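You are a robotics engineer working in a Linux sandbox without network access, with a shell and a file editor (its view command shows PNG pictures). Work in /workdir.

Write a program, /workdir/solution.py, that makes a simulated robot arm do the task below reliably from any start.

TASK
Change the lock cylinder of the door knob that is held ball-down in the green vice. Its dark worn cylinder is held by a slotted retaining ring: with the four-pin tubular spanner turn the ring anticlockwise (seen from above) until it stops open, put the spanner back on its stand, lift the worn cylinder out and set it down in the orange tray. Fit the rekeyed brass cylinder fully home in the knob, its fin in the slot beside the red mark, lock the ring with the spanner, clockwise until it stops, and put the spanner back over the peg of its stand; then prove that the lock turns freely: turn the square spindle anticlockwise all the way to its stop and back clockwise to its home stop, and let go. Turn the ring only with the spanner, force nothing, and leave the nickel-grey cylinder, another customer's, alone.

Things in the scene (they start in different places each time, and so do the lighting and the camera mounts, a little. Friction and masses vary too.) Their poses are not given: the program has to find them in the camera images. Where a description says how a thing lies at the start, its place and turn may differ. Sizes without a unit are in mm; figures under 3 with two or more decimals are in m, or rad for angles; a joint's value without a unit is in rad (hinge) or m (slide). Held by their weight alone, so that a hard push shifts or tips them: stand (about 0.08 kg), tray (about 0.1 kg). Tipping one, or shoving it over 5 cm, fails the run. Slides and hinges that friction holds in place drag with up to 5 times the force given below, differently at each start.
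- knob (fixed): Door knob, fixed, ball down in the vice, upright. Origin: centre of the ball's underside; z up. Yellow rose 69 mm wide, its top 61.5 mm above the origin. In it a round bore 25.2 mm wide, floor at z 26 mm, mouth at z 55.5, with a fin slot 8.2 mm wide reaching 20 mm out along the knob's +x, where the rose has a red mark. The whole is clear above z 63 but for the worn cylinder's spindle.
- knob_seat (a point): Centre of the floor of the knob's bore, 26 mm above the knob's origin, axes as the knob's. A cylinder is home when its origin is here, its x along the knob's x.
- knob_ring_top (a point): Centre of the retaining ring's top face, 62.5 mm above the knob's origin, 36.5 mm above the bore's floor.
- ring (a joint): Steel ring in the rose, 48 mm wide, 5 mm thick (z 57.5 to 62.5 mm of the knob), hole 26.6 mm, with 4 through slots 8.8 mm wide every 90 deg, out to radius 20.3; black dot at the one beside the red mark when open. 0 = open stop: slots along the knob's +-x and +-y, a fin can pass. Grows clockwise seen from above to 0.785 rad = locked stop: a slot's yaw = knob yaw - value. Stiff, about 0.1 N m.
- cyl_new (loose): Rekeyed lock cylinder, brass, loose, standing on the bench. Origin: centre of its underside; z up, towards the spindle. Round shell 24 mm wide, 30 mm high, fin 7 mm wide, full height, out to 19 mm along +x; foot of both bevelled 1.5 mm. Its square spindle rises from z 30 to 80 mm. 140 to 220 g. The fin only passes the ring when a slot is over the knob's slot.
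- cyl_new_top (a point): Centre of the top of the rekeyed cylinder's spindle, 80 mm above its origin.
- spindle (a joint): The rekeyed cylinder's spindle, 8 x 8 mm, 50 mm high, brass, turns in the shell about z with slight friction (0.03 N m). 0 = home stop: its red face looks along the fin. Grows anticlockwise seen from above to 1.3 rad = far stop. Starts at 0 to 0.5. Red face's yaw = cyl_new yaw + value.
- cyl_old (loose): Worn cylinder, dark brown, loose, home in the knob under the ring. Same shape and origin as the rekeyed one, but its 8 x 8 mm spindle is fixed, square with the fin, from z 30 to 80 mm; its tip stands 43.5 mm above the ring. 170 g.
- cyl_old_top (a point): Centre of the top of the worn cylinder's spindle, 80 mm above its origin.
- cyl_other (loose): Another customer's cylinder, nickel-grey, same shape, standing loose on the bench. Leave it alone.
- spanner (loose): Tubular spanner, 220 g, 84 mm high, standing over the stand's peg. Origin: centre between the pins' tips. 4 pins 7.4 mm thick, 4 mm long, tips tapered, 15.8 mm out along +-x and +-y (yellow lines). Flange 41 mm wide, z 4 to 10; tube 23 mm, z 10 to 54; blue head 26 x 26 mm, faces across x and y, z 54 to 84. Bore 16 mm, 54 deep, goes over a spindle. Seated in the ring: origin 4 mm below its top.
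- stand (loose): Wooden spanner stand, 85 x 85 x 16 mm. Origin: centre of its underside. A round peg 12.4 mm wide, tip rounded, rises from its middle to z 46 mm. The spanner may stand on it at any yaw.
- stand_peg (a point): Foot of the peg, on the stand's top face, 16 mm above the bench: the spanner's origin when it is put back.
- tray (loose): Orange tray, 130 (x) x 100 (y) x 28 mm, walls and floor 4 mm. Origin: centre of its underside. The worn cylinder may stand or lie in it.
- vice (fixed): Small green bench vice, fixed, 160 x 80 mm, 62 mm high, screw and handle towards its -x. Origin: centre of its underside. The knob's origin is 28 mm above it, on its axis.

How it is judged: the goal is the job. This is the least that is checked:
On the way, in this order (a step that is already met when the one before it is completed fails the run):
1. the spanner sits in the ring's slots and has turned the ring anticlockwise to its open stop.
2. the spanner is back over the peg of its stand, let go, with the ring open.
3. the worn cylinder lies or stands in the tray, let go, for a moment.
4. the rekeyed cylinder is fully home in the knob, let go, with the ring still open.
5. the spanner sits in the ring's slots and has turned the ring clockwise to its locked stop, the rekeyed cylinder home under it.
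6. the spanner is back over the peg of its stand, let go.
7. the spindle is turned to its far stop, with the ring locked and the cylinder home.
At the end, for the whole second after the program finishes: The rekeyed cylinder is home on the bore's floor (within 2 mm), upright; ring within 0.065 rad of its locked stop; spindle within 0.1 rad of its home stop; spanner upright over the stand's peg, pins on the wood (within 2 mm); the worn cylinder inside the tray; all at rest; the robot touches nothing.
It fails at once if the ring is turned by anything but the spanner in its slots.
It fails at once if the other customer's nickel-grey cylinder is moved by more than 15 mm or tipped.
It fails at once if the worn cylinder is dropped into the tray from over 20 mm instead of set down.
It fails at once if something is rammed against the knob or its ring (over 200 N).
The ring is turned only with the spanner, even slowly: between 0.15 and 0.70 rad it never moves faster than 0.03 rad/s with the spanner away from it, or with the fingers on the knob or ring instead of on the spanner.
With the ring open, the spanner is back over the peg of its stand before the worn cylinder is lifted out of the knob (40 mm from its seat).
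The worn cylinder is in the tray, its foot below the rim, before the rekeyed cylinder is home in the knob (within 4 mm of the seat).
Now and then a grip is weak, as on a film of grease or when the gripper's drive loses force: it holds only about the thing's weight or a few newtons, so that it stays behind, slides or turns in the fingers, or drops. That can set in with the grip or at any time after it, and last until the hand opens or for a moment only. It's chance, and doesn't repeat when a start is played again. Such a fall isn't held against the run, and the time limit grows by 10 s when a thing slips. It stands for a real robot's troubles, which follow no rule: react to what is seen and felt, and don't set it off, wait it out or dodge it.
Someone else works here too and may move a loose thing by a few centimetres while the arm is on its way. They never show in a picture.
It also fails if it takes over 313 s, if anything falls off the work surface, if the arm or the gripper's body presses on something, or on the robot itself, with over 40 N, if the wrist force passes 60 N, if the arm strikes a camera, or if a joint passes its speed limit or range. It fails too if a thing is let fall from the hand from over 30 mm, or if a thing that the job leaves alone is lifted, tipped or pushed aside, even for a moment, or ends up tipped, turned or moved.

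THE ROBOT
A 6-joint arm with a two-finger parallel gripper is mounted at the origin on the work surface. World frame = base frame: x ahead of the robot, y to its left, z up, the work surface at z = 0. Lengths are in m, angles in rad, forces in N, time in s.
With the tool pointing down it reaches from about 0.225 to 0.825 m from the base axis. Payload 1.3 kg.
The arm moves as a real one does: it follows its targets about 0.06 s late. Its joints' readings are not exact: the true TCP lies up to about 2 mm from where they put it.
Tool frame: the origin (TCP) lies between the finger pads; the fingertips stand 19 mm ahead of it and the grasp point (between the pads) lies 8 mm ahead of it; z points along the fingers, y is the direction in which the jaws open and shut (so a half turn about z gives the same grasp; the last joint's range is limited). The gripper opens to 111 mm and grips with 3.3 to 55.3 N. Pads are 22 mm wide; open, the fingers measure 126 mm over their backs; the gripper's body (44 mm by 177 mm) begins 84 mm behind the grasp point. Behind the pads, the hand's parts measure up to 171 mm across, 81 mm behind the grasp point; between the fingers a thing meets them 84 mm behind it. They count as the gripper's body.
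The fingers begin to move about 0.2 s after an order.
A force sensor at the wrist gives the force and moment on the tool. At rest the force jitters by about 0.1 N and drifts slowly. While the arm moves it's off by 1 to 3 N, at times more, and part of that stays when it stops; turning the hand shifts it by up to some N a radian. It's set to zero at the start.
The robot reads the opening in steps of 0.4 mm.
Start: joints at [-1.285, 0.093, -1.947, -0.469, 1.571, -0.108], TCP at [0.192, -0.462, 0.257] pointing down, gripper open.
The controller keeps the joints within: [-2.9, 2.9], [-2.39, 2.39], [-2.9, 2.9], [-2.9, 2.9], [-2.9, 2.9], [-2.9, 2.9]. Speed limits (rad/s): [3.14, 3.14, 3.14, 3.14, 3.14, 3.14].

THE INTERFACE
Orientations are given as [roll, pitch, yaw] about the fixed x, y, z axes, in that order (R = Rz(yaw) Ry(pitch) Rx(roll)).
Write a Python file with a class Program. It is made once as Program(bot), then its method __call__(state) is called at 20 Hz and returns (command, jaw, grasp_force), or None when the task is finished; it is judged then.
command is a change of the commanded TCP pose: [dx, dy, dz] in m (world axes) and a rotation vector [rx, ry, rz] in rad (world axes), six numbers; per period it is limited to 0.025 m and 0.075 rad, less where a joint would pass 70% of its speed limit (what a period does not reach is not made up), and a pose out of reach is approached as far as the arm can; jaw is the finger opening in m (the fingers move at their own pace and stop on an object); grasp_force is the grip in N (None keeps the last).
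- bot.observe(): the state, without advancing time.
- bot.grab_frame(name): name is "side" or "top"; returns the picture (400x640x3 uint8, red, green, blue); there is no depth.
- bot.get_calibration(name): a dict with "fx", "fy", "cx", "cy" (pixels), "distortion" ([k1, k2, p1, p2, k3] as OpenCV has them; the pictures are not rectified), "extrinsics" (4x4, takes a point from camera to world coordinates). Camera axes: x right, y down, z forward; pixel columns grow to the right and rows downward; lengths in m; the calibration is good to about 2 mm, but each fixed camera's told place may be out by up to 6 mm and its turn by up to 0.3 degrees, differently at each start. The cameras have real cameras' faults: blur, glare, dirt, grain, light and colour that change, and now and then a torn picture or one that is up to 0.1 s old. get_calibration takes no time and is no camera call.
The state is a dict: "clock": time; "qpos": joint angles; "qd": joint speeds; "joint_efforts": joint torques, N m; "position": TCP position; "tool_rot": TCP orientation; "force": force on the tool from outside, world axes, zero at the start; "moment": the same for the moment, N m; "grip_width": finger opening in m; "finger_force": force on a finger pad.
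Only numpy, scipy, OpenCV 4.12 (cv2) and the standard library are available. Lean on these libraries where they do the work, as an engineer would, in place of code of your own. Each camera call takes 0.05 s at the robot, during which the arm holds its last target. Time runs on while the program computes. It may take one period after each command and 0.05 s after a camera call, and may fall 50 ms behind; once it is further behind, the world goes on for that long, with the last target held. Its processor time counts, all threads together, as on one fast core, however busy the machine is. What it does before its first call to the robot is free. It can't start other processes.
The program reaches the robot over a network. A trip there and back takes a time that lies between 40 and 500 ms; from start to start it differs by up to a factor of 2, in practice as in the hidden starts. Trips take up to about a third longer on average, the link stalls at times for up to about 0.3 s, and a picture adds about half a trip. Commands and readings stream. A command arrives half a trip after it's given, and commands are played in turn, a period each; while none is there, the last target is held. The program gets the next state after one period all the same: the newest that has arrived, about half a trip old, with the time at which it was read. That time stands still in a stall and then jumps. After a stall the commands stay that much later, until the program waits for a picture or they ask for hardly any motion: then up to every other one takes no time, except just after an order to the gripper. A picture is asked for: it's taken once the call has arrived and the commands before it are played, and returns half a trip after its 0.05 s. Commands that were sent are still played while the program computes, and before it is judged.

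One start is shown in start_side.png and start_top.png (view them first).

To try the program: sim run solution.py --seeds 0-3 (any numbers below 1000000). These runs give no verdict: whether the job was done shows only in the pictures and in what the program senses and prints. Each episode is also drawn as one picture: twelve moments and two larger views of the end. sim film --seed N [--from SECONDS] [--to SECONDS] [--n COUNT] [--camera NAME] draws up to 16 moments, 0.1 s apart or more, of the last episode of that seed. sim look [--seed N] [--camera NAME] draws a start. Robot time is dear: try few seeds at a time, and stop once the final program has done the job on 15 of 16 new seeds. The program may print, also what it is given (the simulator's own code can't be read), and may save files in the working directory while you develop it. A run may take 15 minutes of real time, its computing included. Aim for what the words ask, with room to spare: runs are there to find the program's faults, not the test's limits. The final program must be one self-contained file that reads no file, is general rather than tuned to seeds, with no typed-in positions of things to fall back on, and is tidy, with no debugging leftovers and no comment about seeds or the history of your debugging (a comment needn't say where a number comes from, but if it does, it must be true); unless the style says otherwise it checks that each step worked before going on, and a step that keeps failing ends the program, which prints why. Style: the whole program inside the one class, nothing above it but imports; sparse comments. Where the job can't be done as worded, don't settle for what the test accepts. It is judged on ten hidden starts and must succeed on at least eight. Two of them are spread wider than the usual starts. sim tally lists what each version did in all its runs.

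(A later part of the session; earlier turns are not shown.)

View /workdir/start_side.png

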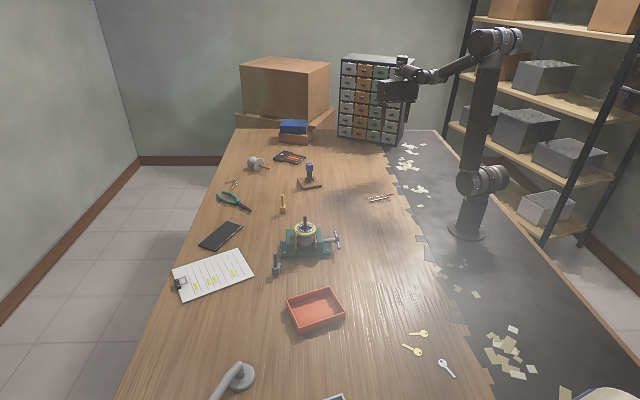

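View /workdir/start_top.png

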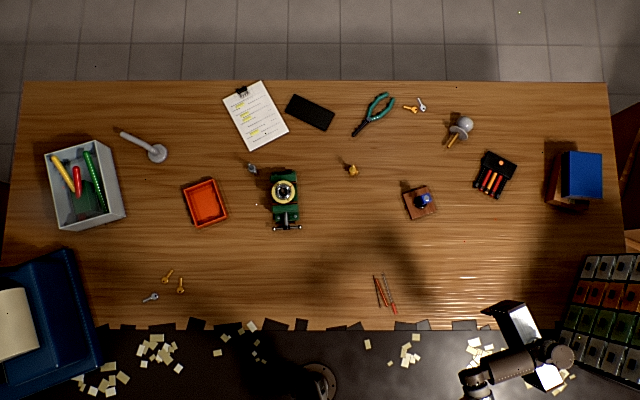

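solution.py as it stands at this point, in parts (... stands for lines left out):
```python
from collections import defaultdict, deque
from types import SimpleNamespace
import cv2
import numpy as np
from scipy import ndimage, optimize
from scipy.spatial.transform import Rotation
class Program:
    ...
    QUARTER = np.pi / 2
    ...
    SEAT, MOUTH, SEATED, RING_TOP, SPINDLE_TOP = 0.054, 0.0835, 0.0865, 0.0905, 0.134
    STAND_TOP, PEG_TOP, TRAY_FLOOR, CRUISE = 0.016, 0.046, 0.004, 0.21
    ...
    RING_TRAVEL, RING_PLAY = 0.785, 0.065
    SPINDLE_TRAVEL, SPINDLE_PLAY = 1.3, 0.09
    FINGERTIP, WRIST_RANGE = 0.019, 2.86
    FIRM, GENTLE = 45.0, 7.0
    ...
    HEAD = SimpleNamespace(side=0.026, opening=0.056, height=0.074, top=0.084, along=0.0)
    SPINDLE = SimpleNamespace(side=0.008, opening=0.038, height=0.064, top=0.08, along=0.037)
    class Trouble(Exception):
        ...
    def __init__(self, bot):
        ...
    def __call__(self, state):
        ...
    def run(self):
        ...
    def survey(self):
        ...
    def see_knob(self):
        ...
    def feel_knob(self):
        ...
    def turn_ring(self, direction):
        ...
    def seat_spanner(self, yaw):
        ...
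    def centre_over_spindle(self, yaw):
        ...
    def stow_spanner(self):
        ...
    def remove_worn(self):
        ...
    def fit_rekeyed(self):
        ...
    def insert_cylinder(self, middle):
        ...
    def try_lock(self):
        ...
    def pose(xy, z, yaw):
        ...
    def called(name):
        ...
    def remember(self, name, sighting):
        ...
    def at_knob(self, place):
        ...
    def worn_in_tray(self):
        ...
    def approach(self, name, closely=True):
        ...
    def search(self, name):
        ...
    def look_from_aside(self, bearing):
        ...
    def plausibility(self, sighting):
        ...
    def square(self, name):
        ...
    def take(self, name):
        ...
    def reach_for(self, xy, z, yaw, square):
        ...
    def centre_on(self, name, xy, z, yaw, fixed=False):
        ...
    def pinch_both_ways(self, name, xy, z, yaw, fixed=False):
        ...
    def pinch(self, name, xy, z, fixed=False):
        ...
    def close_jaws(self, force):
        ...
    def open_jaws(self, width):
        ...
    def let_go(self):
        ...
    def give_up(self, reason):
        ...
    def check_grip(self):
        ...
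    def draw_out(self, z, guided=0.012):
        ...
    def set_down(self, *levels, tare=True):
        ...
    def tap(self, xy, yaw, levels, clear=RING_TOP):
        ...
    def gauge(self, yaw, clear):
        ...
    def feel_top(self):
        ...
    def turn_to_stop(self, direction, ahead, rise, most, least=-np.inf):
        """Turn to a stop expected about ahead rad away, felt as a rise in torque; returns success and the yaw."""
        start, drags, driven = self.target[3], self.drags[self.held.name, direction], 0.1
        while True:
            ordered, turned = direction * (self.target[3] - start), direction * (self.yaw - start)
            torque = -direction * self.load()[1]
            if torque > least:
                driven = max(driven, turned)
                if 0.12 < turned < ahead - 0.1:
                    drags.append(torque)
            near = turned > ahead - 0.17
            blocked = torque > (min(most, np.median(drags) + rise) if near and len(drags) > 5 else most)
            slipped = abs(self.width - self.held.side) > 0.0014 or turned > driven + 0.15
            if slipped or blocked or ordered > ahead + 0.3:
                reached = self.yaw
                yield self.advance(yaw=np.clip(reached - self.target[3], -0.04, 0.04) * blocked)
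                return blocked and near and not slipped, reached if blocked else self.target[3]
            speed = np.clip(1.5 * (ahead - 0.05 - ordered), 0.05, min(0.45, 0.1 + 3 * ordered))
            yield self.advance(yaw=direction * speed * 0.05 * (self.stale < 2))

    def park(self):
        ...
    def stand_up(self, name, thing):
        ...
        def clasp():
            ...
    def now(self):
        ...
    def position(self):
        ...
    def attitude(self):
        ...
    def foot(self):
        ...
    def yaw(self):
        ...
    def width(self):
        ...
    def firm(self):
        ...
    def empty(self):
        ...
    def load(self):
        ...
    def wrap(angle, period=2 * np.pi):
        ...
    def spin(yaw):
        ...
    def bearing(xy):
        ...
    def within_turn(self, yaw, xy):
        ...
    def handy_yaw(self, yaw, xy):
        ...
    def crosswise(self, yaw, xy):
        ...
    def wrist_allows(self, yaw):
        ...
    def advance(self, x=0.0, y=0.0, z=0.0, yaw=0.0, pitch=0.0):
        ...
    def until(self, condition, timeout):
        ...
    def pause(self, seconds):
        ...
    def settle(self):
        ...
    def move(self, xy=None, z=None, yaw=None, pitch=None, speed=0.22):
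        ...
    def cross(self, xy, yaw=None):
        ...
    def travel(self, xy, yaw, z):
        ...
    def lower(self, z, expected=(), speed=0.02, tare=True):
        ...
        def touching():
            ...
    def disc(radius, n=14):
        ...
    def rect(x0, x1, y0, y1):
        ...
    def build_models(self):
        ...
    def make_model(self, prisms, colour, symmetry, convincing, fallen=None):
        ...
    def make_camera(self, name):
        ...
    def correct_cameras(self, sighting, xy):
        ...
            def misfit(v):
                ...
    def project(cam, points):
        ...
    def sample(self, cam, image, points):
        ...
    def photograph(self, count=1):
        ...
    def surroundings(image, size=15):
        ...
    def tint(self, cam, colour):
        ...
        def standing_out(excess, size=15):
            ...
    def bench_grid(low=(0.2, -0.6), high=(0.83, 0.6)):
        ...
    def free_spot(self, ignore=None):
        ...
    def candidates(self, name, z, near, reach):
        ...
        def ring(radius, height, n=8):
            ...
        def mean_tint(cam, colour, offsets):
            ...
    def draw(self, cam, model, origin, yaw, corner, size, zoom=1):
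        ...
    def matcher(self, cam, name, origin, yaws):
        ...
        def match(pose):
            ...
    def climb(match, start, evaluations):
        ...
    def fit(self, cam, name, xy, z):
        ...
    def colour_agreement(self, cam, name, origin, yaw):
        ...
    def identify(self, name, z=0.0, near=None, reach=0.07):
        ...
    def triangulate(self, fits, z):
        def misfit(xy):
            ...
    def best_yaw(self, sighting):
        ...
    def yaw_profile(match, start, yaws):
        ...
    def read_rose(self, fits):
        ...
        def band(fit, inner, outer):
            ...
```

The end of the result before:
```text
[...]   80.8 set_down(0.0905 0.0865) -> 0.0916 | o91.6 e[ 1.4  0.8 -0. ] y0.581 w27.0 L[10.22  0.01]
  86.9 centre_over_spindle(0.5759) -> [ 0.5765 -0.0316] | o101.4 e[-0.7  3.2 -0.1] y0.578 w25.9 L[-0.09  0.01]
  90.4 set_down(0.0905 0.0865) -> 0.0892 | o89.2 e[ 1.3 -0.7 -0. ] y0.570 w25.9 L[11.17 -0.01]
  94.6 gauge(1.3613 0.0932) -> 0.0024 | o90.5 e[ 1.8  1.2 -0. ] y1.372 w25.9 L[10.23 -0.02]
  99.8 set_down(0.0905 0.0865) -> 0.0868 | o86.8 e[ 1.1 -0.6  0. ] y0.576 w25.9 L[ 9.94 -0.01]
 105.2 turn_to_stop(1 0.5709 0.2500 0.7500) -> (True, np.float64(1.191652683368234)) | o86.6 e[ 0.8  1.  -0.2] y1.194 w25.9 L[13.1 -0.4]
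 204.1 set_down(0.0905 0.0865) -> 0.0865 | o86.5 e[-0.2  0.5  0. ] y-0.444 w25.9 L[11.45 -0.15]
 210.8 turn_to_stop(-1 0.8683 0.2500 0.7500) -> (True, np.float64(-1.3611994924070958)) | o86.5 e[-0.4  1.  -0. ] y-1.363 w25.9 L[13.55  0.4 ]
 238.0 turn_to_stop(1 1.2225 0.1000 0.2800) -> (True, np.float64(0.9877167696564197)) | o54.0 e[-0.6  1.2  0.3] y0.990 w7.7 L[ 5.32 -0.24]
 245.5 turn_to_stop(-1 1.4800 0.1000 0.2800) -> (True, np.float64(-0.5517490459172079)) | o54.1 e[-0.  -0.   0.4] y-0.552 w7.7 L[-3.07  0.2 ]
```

```bash
cd /workdir && awk '$1>52 && $1<82' data/r3.txt | cut -c1-170; python3 - <<'E'
import pickle,numpy as np
for n in (3,106):
    L=pickle.load(open(f'data/r{n}.pkl','rb'))['log']
    t=np.array([l[1]['clock'] for l in L]);f=np.array([l[1]['finger_force'] for l in L]);j=np.array([l[3] for l in L])
    w=(f>8)&(f<34)&(j==0);e=np.flatnonzero(np.diff(np.r_[0,w,0]));print(n,[(round(t[a],1),round(t[b-1],1),round(f[a:b].min())) for a,b in zip(e[::2],e[1::2]) if b-a>1])
E
python3 dev/pl.py data/r106.pkl 38 52; cp pics/p.png pics/p1.png; python3 dev/pl.py data/r3.pkl 56 101
```

View /workdir/pics/p1.png

View /workdir/pics/p.png

```text
  52.8 feel_top() -> 0.1742 | o192.2 e[  1.1  -0.1 -17.8] y0.886 w1.2 L[11.07  0.01]
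  56.8 close_jaws(45.0000) -> None | o164.5 e[-0.2  0.2  0.4] y0.887 w27.8 L[ 0.43 -0.01]
  58.6 close_jaws(45.0000) -> None | o164.6 e[-0.  -0.   0.4] y0.959 w28.9 L[0.33 0.  ]
  60.5 close_jaws(45.0000) -> None | o164.2 e[-0.6 -0.6  0. ] y0.835 w25.9 L[ 0.41 -0.  ]
  60.7 pinch(spanner [ 0.5734 -0.0317] 0.0902 False) -> [ 0.5734 -0.0317] | o90.2 e[-0.7 -0.5  0. ] y0.835 w25.9 L[0.35 0.01]
  64.5 close_jaws(45.0000) -> None | o164.7 e[ 0.  -0.3  0.6] y-0.730 w27.8 L[0.12 0.01]
  66.2 close_jaws(45.0000) -> None | o164.8 e[ 0.2 -0.1  0.7] y-0.666 w28.6 L[ 0.59 -0.  ]
  68.0 close_jaws(45.0000) -> None | o165.3 e[ 0.1 -0.2  1.1] y-0.764 w27.0 L[ 0.51 -0.01]
  68.2 pinch(spanner [ 0.5734 -0.0317] 0.0902 False) -> [ 0.5733 -0.0317] | o90.2 e[ 0.1 -0.2  1.1] y-0.764 w27.0 L[0.54 0.01]
  69.9 draw_out(0.1540) -> None | o154.9 e[-0.4  0.4  0.9] y-0.766 w27.0 L[-2.26  0.01]
  71.5 identify(knob) -> S([ 0.5754 -0.0327] z0.000 q2.5 yaw 9.00 t[ 0.5754 -0.0326 -0.0265] q1.9 s[ 0.5753 -0.033   0.0489] q1.6) | o156.8 e[37.3 41.3  2.8] y-0.756 w27.
  80.8 set_down(0.0905 0.0865) -> 0.0916 | o91.6 e[ 1.4  0.8 -0. ] y0.581 w27.0 L[10.22  0.01]
3 []
106 []
```

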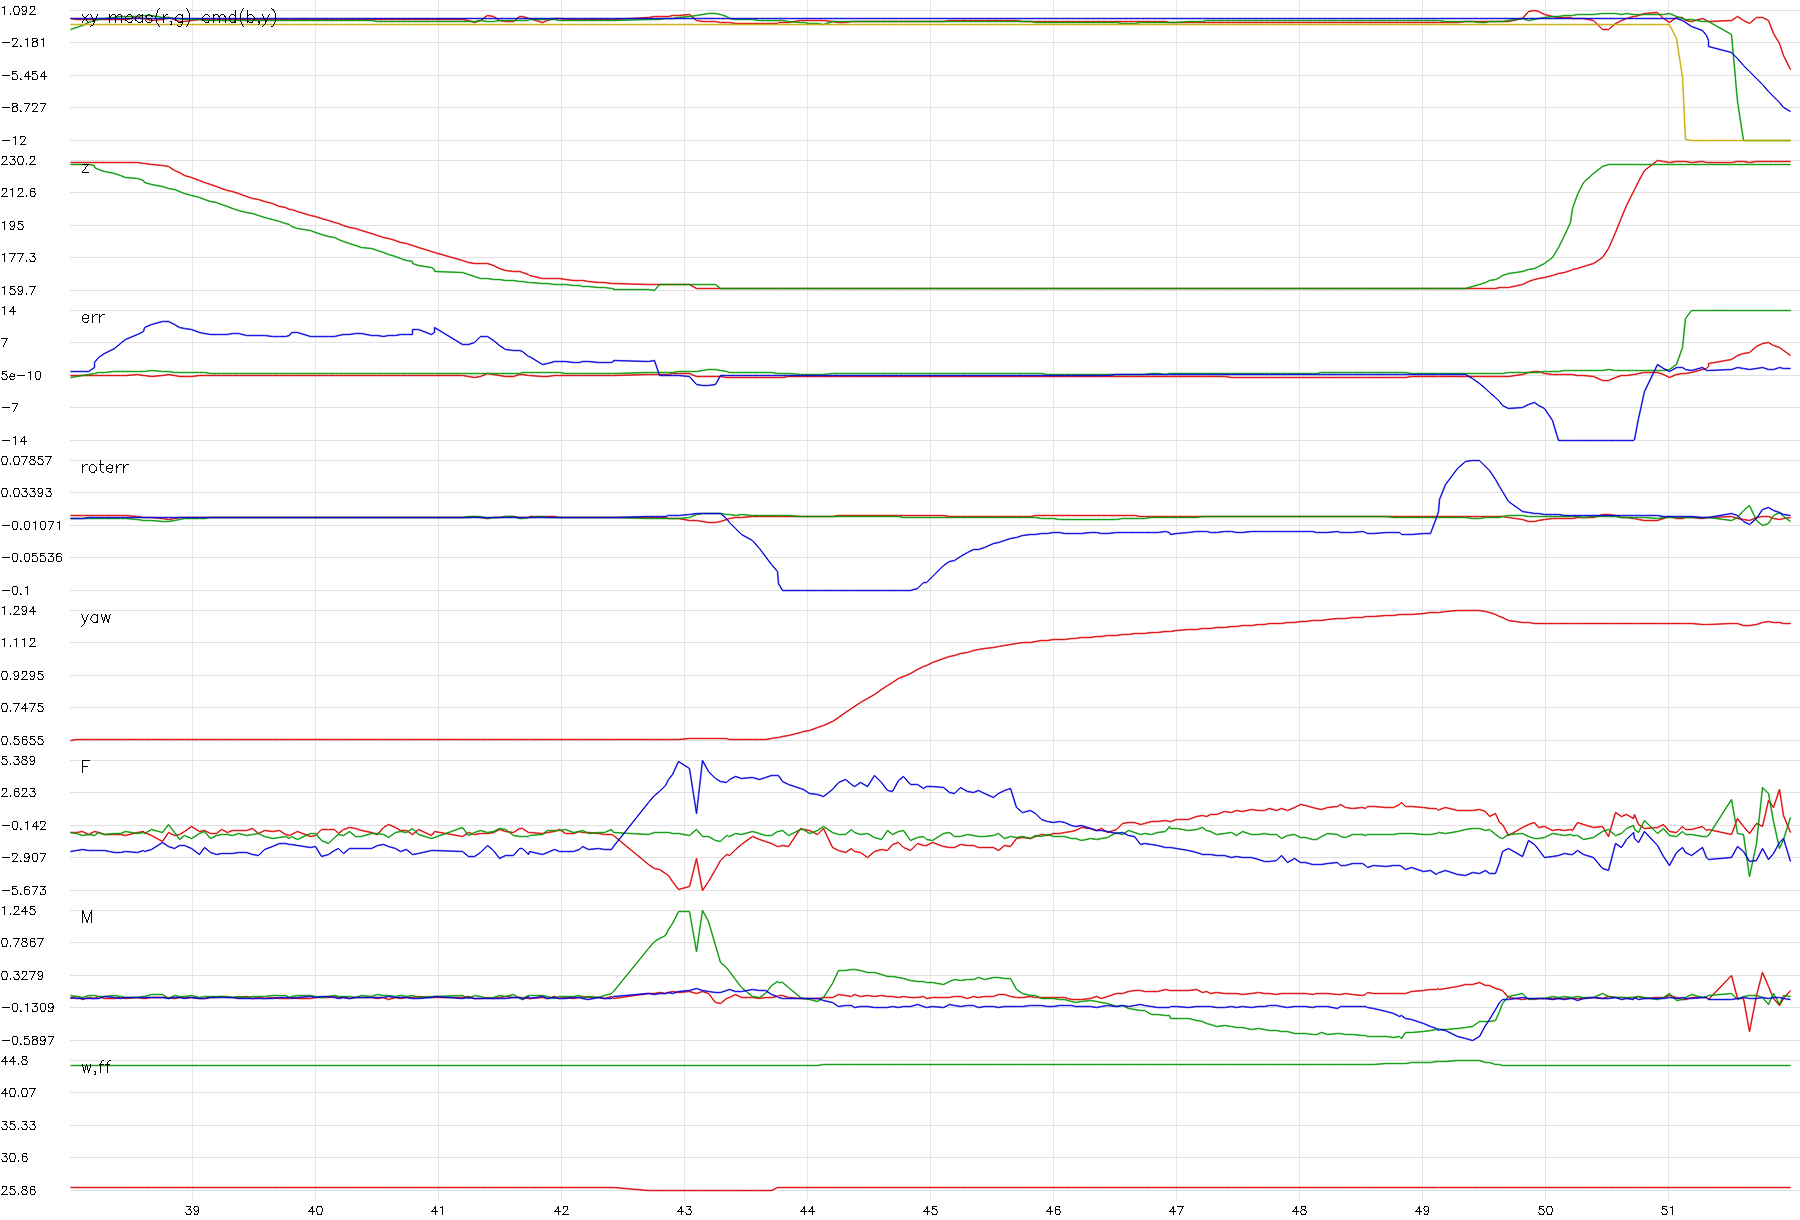

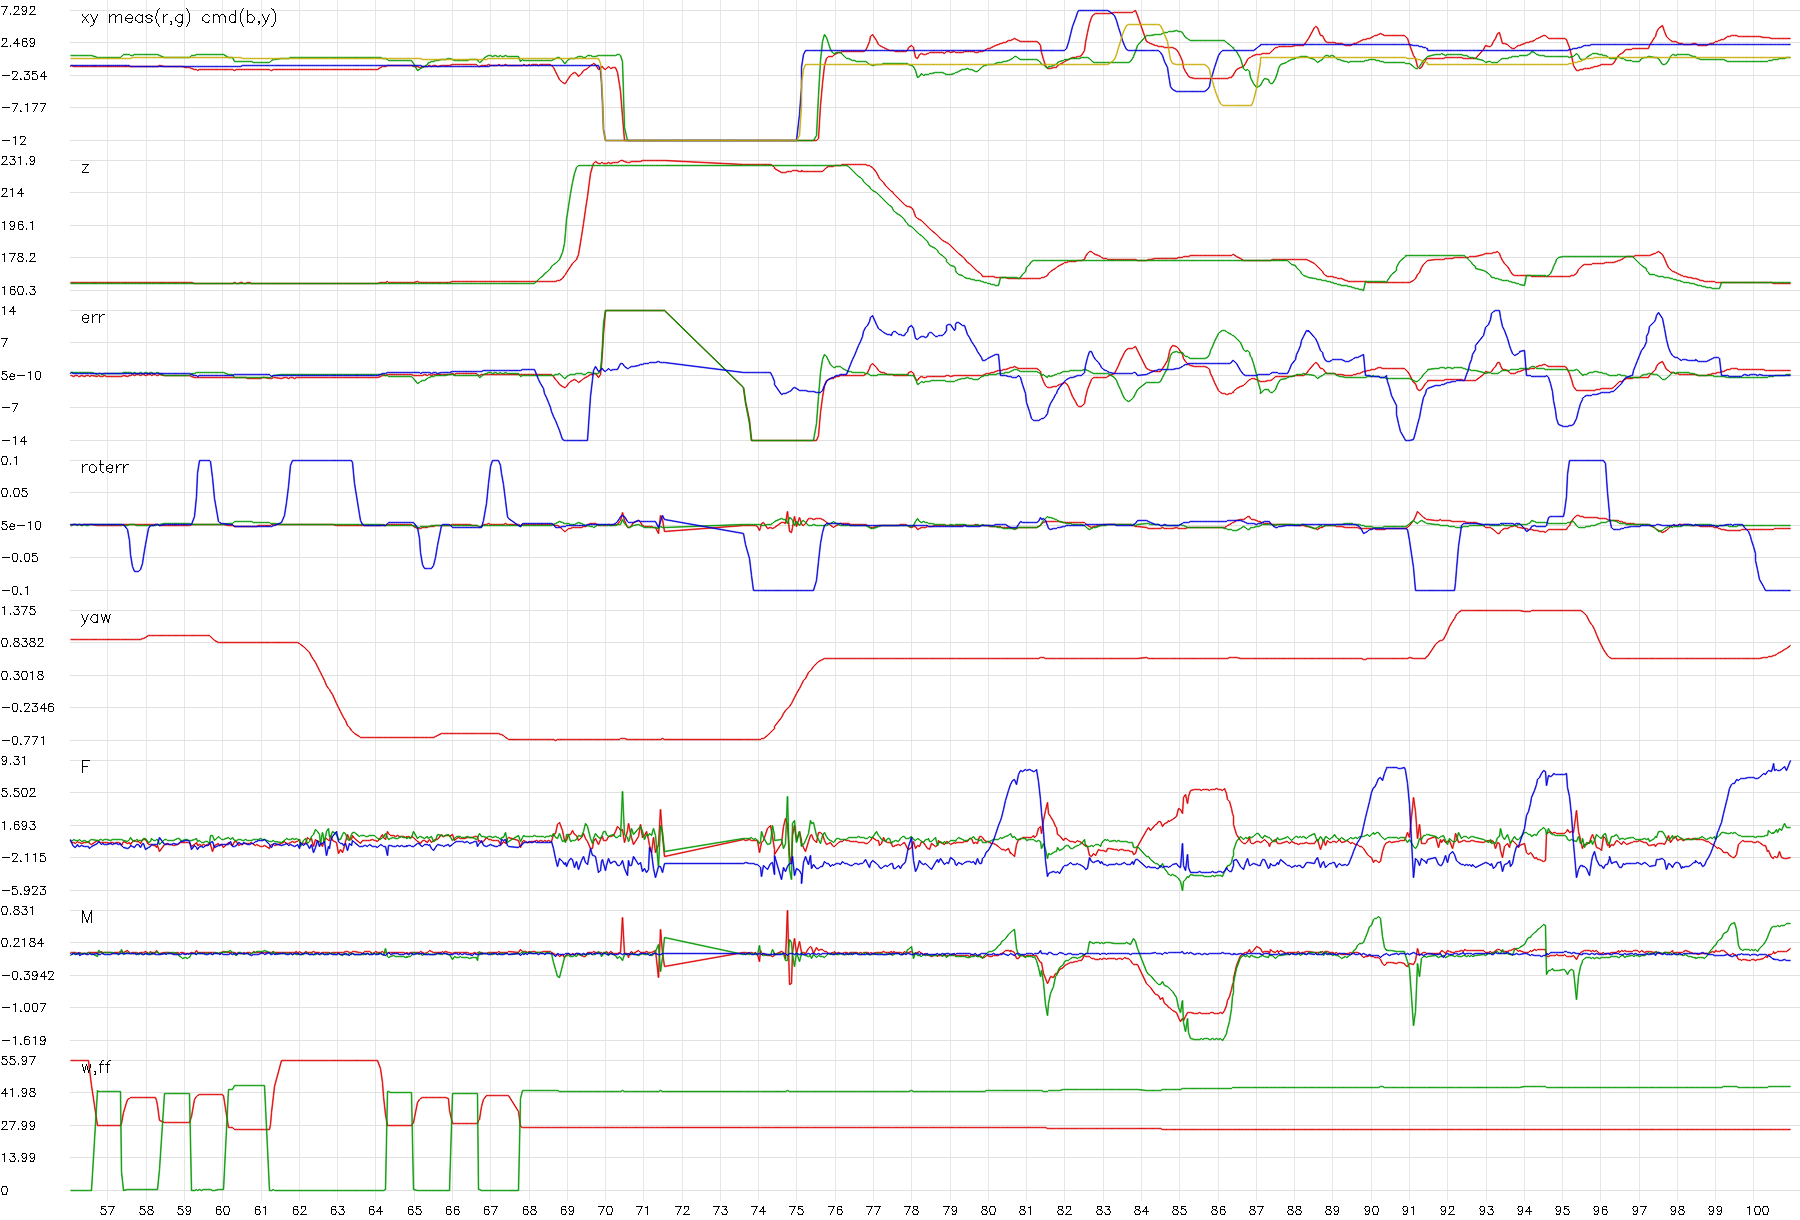

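```bash
cd /workdir && python3 - <<'E'
s=open('solution.py').read()
a='''        """Turn to a stop expected about ahead rad away, felt as a rise in torque; returns success and the yaw."""
'''
b='''        """Turn to a stop expected about ahead rad away; returns success and the yaw.

        The stop is felt as a rise in torque; a torque that stays under least means that nothing is being driven.
        """
'''
assert s.count(a)==1
open('solution.py','w').write(s.replace(a,b))
E
awk 'length>120' solution.py; md5sum solution.py; time sim run solution.py --seeds 112-115
```

```text
4cb565029312dfbf3a8b3a4ceeea5411  solution.py
seed 112: ran (197.67 s, 2.32 s of it while the program computed)
  peaks (forces smoothed over 0.04 s; joint_speed as a share of its limit): {'wrist_N': 13.68, 'joint_speed': 0.48}
  printed:
    Cylinder changed and lock proved after 196 s.
seed 113: ran (183.15 s, 2.52 s of it while the program computed)
  peaks (forces smoothed over 0.04 s; joint_speed as a share of its limit): {'wrist_N': 15.77, 'joint_speed': 0.54}
  printed:
    Cylinder changed and lock proved after 181 s.
seed 114: ran (201.52 s, 2.52 s of it while the program computed)
  peaks (forces smoothed over 0.04 s; joint_speed as a share of its limit): {'wrist_N': 12.32, 'joint_speed': 0.51}
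  printed:
    Cylinder changed and lock proved after 200 s.
seed 115: ran (191.1 s, 2.07 s of it while the program computed)
  peaks (forces smoothed over 0.04 s; joint_speed as a share of its limit): {'wrist_N': 16.68, 'joint_speed': 0.55}
  printed:
    Cylinder changed and lock proved after 189 s.
seed 112 drawn, picture: /workdir/pics/film_65_112.png
seed 113 drawn, picture: /workdir/pics/film_65_113.png
seed 114 drawn, picture: /workdir/pics/film_65_114.png
seed 115 drawn, picture: /workdir/pics/film_65_115.png
4 run

real	7m11.497s
user	0m0.051s
sys	0m0.015s
```

```bash
cd /workdir && sim run solution.py --seeds 116-119 | sed 's/(forces smoothed[^)]*)//'
cat > dev/ends.py <<'E'
import sys,glob,cv2,numpy as np,os
T=[]
for n in range(int(sys.argv[1]),int(sys.argv[2])+1):
    a=cv2.imread(max(glob.glob(f'/workdir/pics/film_*_{n}.png'),key=os.path.getmtime))
    t=cv2.resize(a[830:1070,780:1010],None,fx=2.1,fy=2.1,interpolation=cv2.INTER_CUBIC);cv2.putText(t,str(n),(5,22),0,.7,(0,255,255),2);T.append(t)
cv2.imwrite('/workdir/pics/ends.png',np.vstack([np.hstack(T[i:i+4]) for i in range(0,len(T),4)]))
E
python3 dev/ends.py 112 119
```

View /workdir/pics/ends.png

```text
seed 116: ran (200.47 s, 2.03 s of it while the program computed)
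  peaks : {'wrist_N': 14.91, 'joint_speed': 0.51}
  printed:
    Cylinder changed and lock proved after 199 s.
seed 117: ran (199.91 s, 2.92 s of it while the program computed)
  peaks : {'wrist_N': 13.69, 'joint_speed': 0.53}; upsets: ['tray was moved 29 mm at 77.6 s']
  printed:
    Cylinder changed and lock proved after 198 s.
seed 118: ran (175.84 s, 2.69 s of it while the program computed)
  peaks : {'wrist_N': 12.18, 'joint_speed': 0.45}; upsets: ['tray was moved 15 mm at 69.7 s']
  printed:
    Cylinder changed and lock proved after 174 s.
seed 119: ran (205.1 s, 2.77 s of it while the program computed)
  peaks : {'wrist_N': 12.51, 'joint_speed': 0.52}; upsets: ['tray was moved 27 mm at 78.1 s']
  printed:
    Cylinder changed and lock proved after 203 s.
seed 116 drawn, picture: /workdir/pics/film_69_116.png
seed 117 drawn, picture: /workdir/pics/film_69_117.png
seed 118 drawn, picture: /workdir/pics/film_69_118.png
seed 119 drawn, picture: /workdir/pics/film_69_119.png
4 run
```

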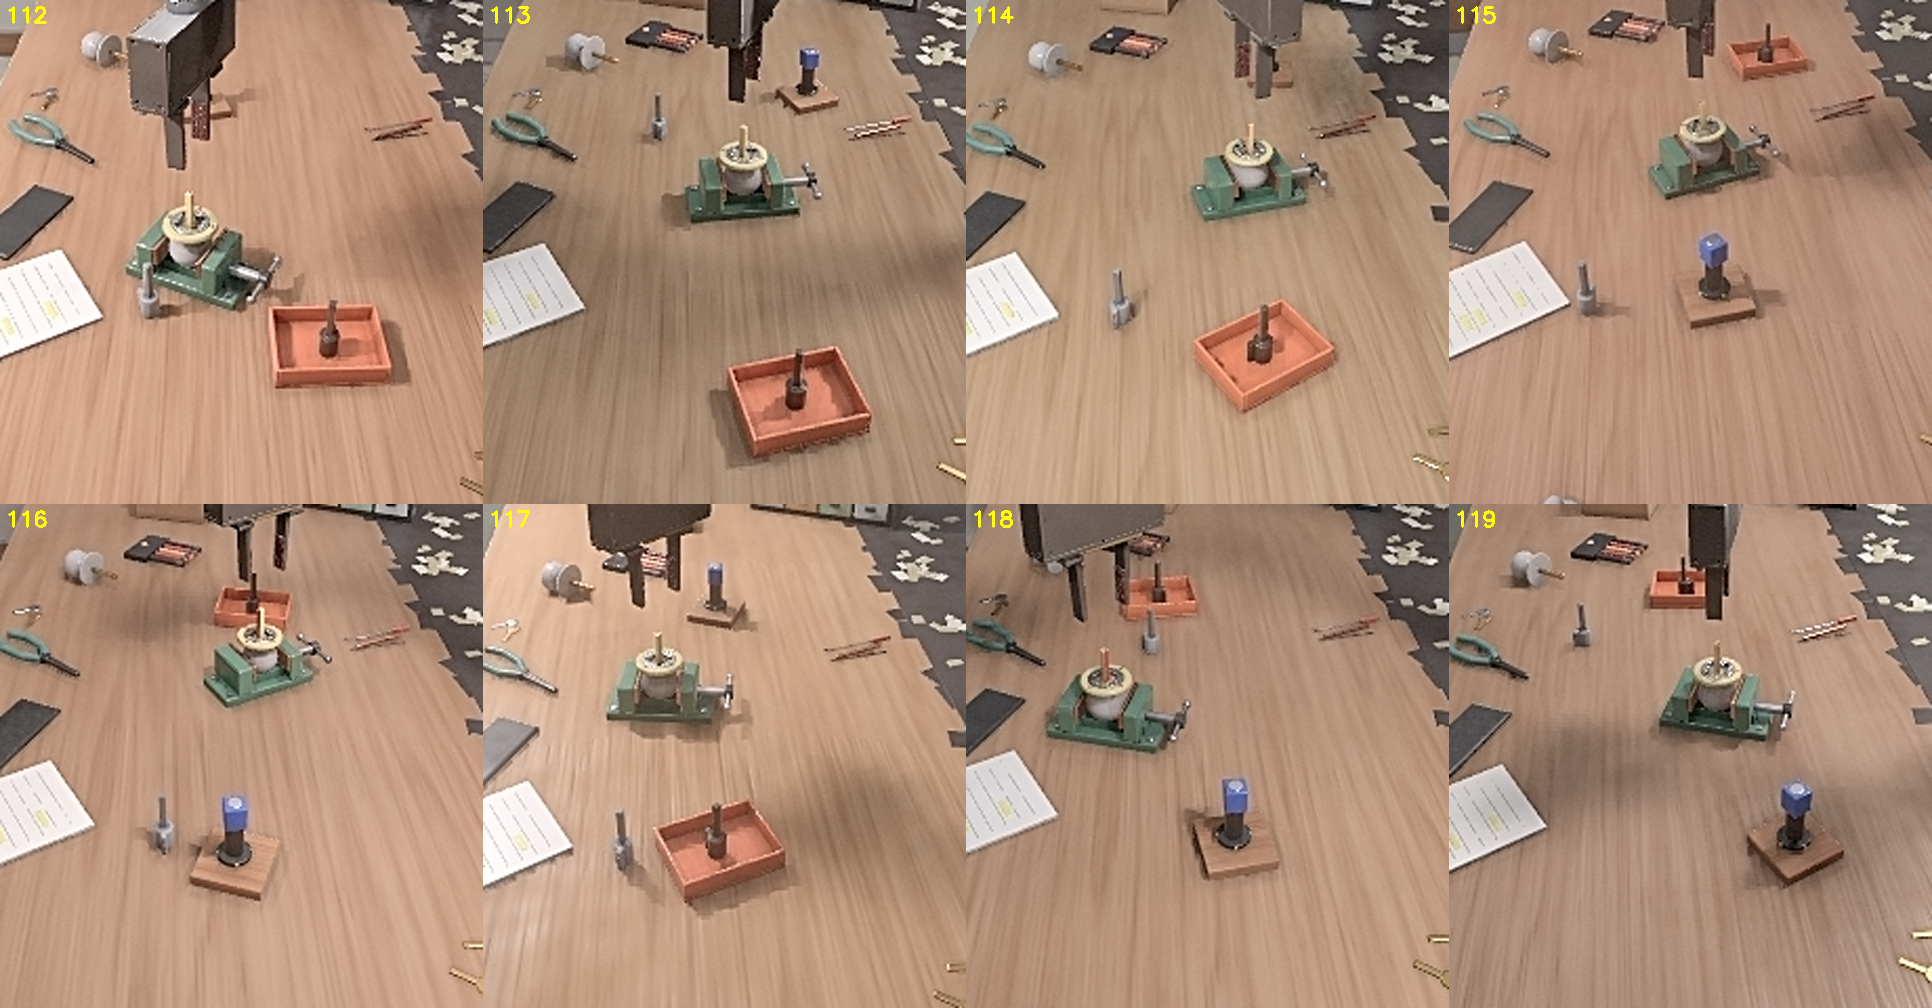

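```bash
cd /workdir && sim run solution.py --seeds 120-123 | sed 's/(forces smoothed[^)]*)//'
```

```text
seed 120: ran (190.11 s, 1.95 s of it while the program computed)
  peaks : {'wrist_N': 10.36, 'joint_speed': 0.52}
  printed:
    Cylinder changed and lock proved after 188 s.
seed 121: ran (192.65 s, 2.92 s of it while the program computed)
  peaks : {'wrist_N': 13.42, 'joint_speed': 0.45}; upsets: ['tray was moved 15 mm at 80.6 s']
  printed:
    Cylinder changed and lock proved after 191 s.
seed 122: ran (180.77 s, 2.88 s of it while the program computed)
  peaks : {'wrist_N': 9.78, 'joint_speed': 0.5}; upsets: ['tray was moved 25 mm at 70.1 s']
  printed:
    Cylinder changed and lock proved after 179 s.
seed 123: ran (211.77 s, 2.45 s of it while the program computed)
  peaks : {'wrist_N': 18.17, 'joint_speed': 0.53}; upsets: ['tray was moved 18 mm at 4.4 s']
  printed:
    Cylinder changed and lock proved after 210 s.
seed 120 drawn, picture: /workdir/pics/film_73_120.png
seed 121 drawn, picture: /workdir/pics/film_73_121.png
seed 122 drawn, picture: /workdir/pics/film_73_122.png
seed 123 drawn, picture: /workdir/pics/film_73_123.png
4 run
```

```bash
cd /workdir && sim run solution.py --seeds 124-127 | sed 's/(forces smoothed[^)]*)//'; python3 dev/ends.py 120 127; sim tally | tail -8; md5sum solution.py
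```

View /workdir/pics/ends.png

```text
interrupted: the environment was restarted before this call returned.
```

```text
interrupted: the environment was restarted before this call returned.
```

Call bash:
```json
{"restart": true}
```

```bash
cd /workdir; md5sum solution.py; python3 -m py_compile solution.py && echo compiles; awk 'length>120' solution.py; grep -nE "print\(|open\(|seed|debug|pickle" solution.py; timeout 30 sim tally | tail -9; ls pics/film_*_12[0-9].png; pgrep -af "sim run"
```

```text
4cb565029312dfbf3a8b3a4ceeea5411  solution.py
compiles
83:                    print(f"{self.now:.0f} s, {title}: {trouble}")
85:                print(f"Stopped: could not {title}.")
87:        print(f"Cylinder changed and lock proved after {self.now:.0f} s.")
version 10, dev/run.py: 4 runs, on seeds 1,10,12-13; peak wrist force 16 N, highest fall 0 mm, largest shift of a thing to be left alone 0 mm
version 11, solution.py: 4 runs, on seeds 100-103; peak wrist force 18 N, highest fall 0 mm, largest shift of a thing to be left alone 0 mm
version 12, solution.py: 8 runs, on seeds 104-111; peak wrist force 21 N, highest fall 0 mm, largest shift of a thing to be left alone 0 mm
version 13, dev/run.py: 1 runs, on seeds 106; peak wrist force 15 N, highest fall 0 mm, largest shift of a thing to be left alone 0 mm
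version 14, dev/run.py: 1 runs, on seeds 106; peak wrist force 12 N, highest fall 0 mm, largest shift of a thing to be left alone 0 mm
version 15, dev/run.py: 1 runs, on seeds 106; peak wrist force 12 N, highest fall 0 mm, largest shift of a thing to be left alone 0 mm
version 16, dev/run.py: 3 runs, on seeds 0,3,106; peak wrist force 14 N, highest fall 0 mm, largest shift of a thing to be left alone 0 mm
version 17, dev/run.py: 2 runs, on seeds 3,106; peak wrist force 14 N, highest fall 1 mm, largest shift of a thing to be left alone 0 mm
version 18, solution.py as it stands: 16 runs, on seeds 112-127; peak wrist force 19 N, highest fall 3 mm, largest shift of a thing to be left alone 0 mm
pics/film_73_120.png
pics/film_73_121.png
pics/film_73_122.png
pics/film_73_123.png
```

```bash
cd /workdir && grep -l "seed 124" /tmp/bash_jobs.*/*/stdout 2>/dev/null | xargs -r cat; for n in 124 125 126 127; do timeout 15 sim film --seed $n --from 150 --n 4 2>&1 | tail -2; done
```

```text
picture: /workdir/pics/part_1_124.png
picture: /workdir/pics/part_2_125.png
picture: /workdir/pics/part_3_126.png
picture: /workdir/pics/part_4_127.png
```

```bash
cd /workdir && python3 -c "
import cv2,numpy as np
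T=[cv2.imread(f'pics/part_{i+1}_{124+i}.png') for i in range(4)];print([t.shape for t in T])
T=[cv2.resize(t,T[0].shape[1::-1]) for t in T]
cv2.imwrite('pics/ends2.png',np.vstack(T) if T[0].shape[1]>2.5*T[0].shape[0] else np.vstack([np.hstack(T[:2]),np.hstack(T[2:])]))"; python3 dev/ends.py 120 123
```

View /workdir/pics/ends2.png

View /workdir/pics/ends.png

```text
[(450, 1200, 3), (450, 1200, 3), (450, 1200, 3), (450, 1200, 3)]
```

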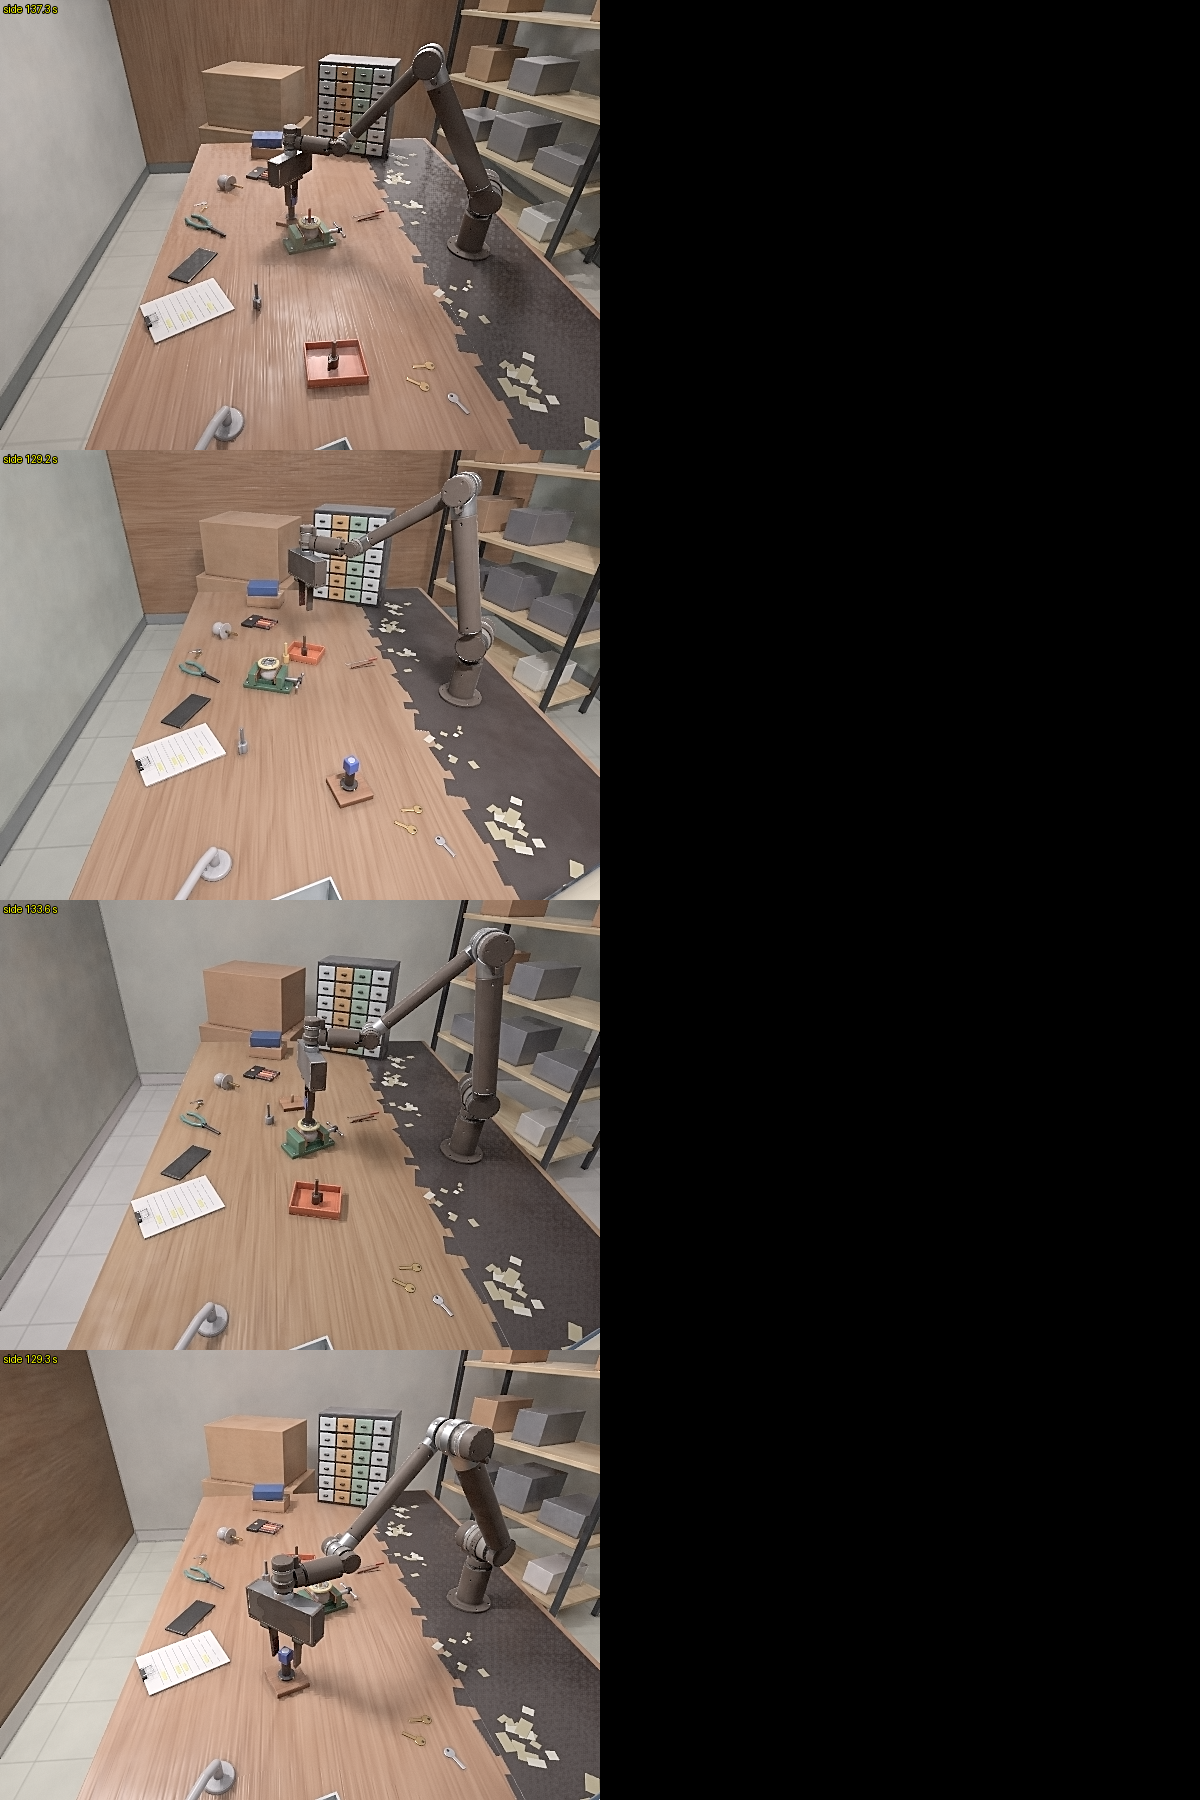

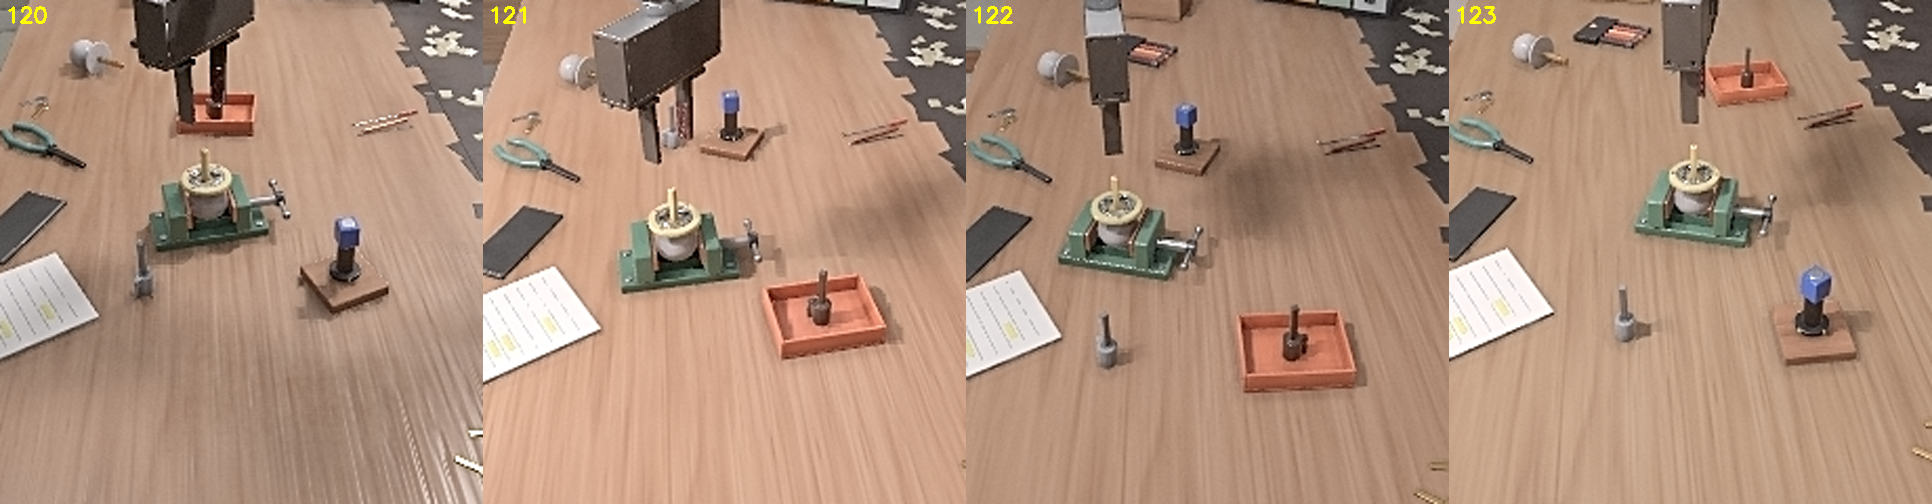

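```bash
cd /workdir; timeout 720 sim run solution.py --seeds 124-127 > data/last.txt 2>&1; sed 's/(forces smoothed[^)]*)//' data/last.txt; python3 dev/ends.py 124 127; timeout 10 sim tally | tail -1
```

View /workdir/pics/ends.png

```text
seed 124: ran (214.67 s, 3.55 s of it while the program computed)
  peaks : {'wrist_N': 14.45, 'joint_speed': 0.51}
  printed:
    Cylinder changed and lock proved after 213 s.
seed 125: ran (224.97 s, 3.48 s of it while the program computed)
  peaks : {'wrist_N': 12.31, 'joint_speed': 0.47}; upsets: ['tray was moved 32 mm at 5.4 s']
  printed:
    Cylinder changed and lock proved after 223 s.
seed 126: ran (175.92 s, 2.96 s of it while the program computed)
  peaks : {'wrist_N': 17.29, 'joint_speed': 0.53}; upsets: ['tray was moved 18 mm at 70.5 s']
  printed:
    Cylinder changed and lock proved after 174 s.
seed 127: ran (182.09 s, 2.55 s of it while the program computed)
  peaks : {'wrist_N': 14.48, 'joint_speed': 0.54}
  printed:
    Cylinder changed and lock proved after 180 s.
seed 124 drawn, picture: /workdir/pics/film_81_124.png
seed 125 drawn, picture: /workdir/pics/film_81_125.png
seed 126 drawn, picture: /workdir/pics/film_81_126.png
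seed 127 drawn, picture: /workdir/pics/film_81_127.png
4 run
version 18, solution.py as it stands: 20 runs, on seeds 112-127; peak wrist force 19 N, highest fall 3 mm, largest shift of a thing to be left alone 0 mm
```

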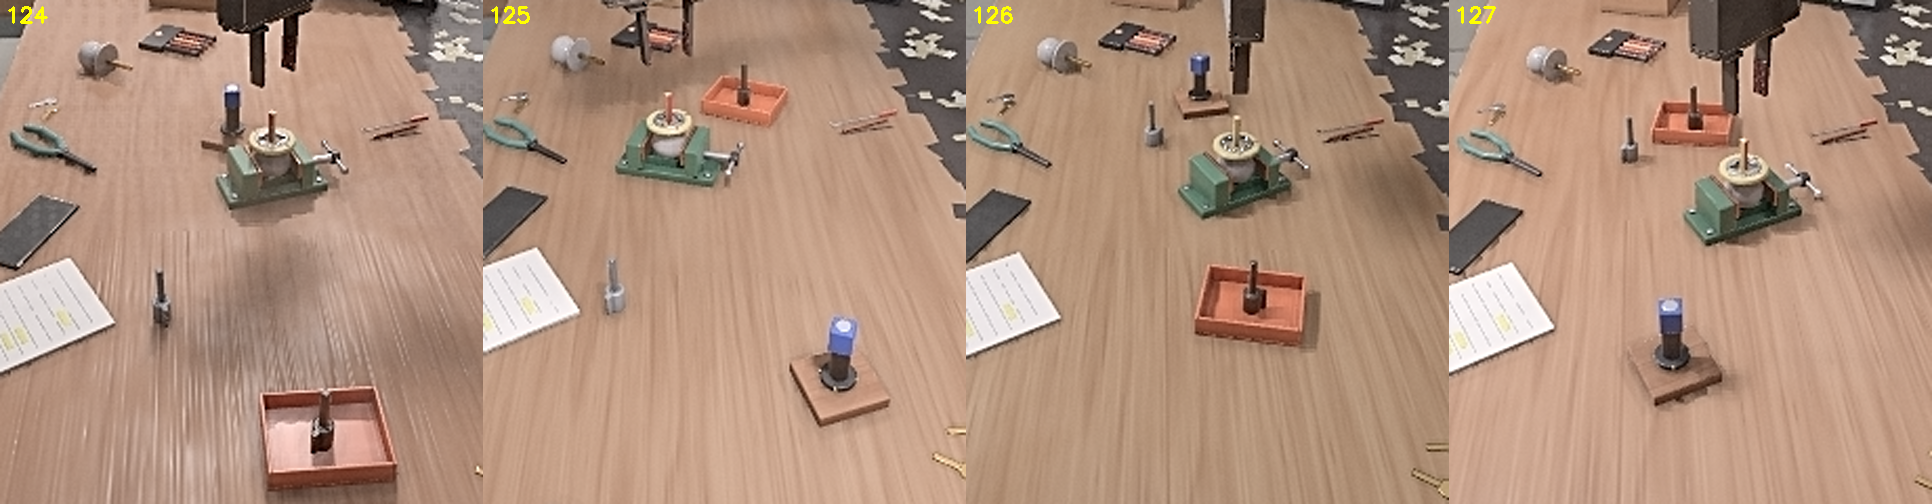

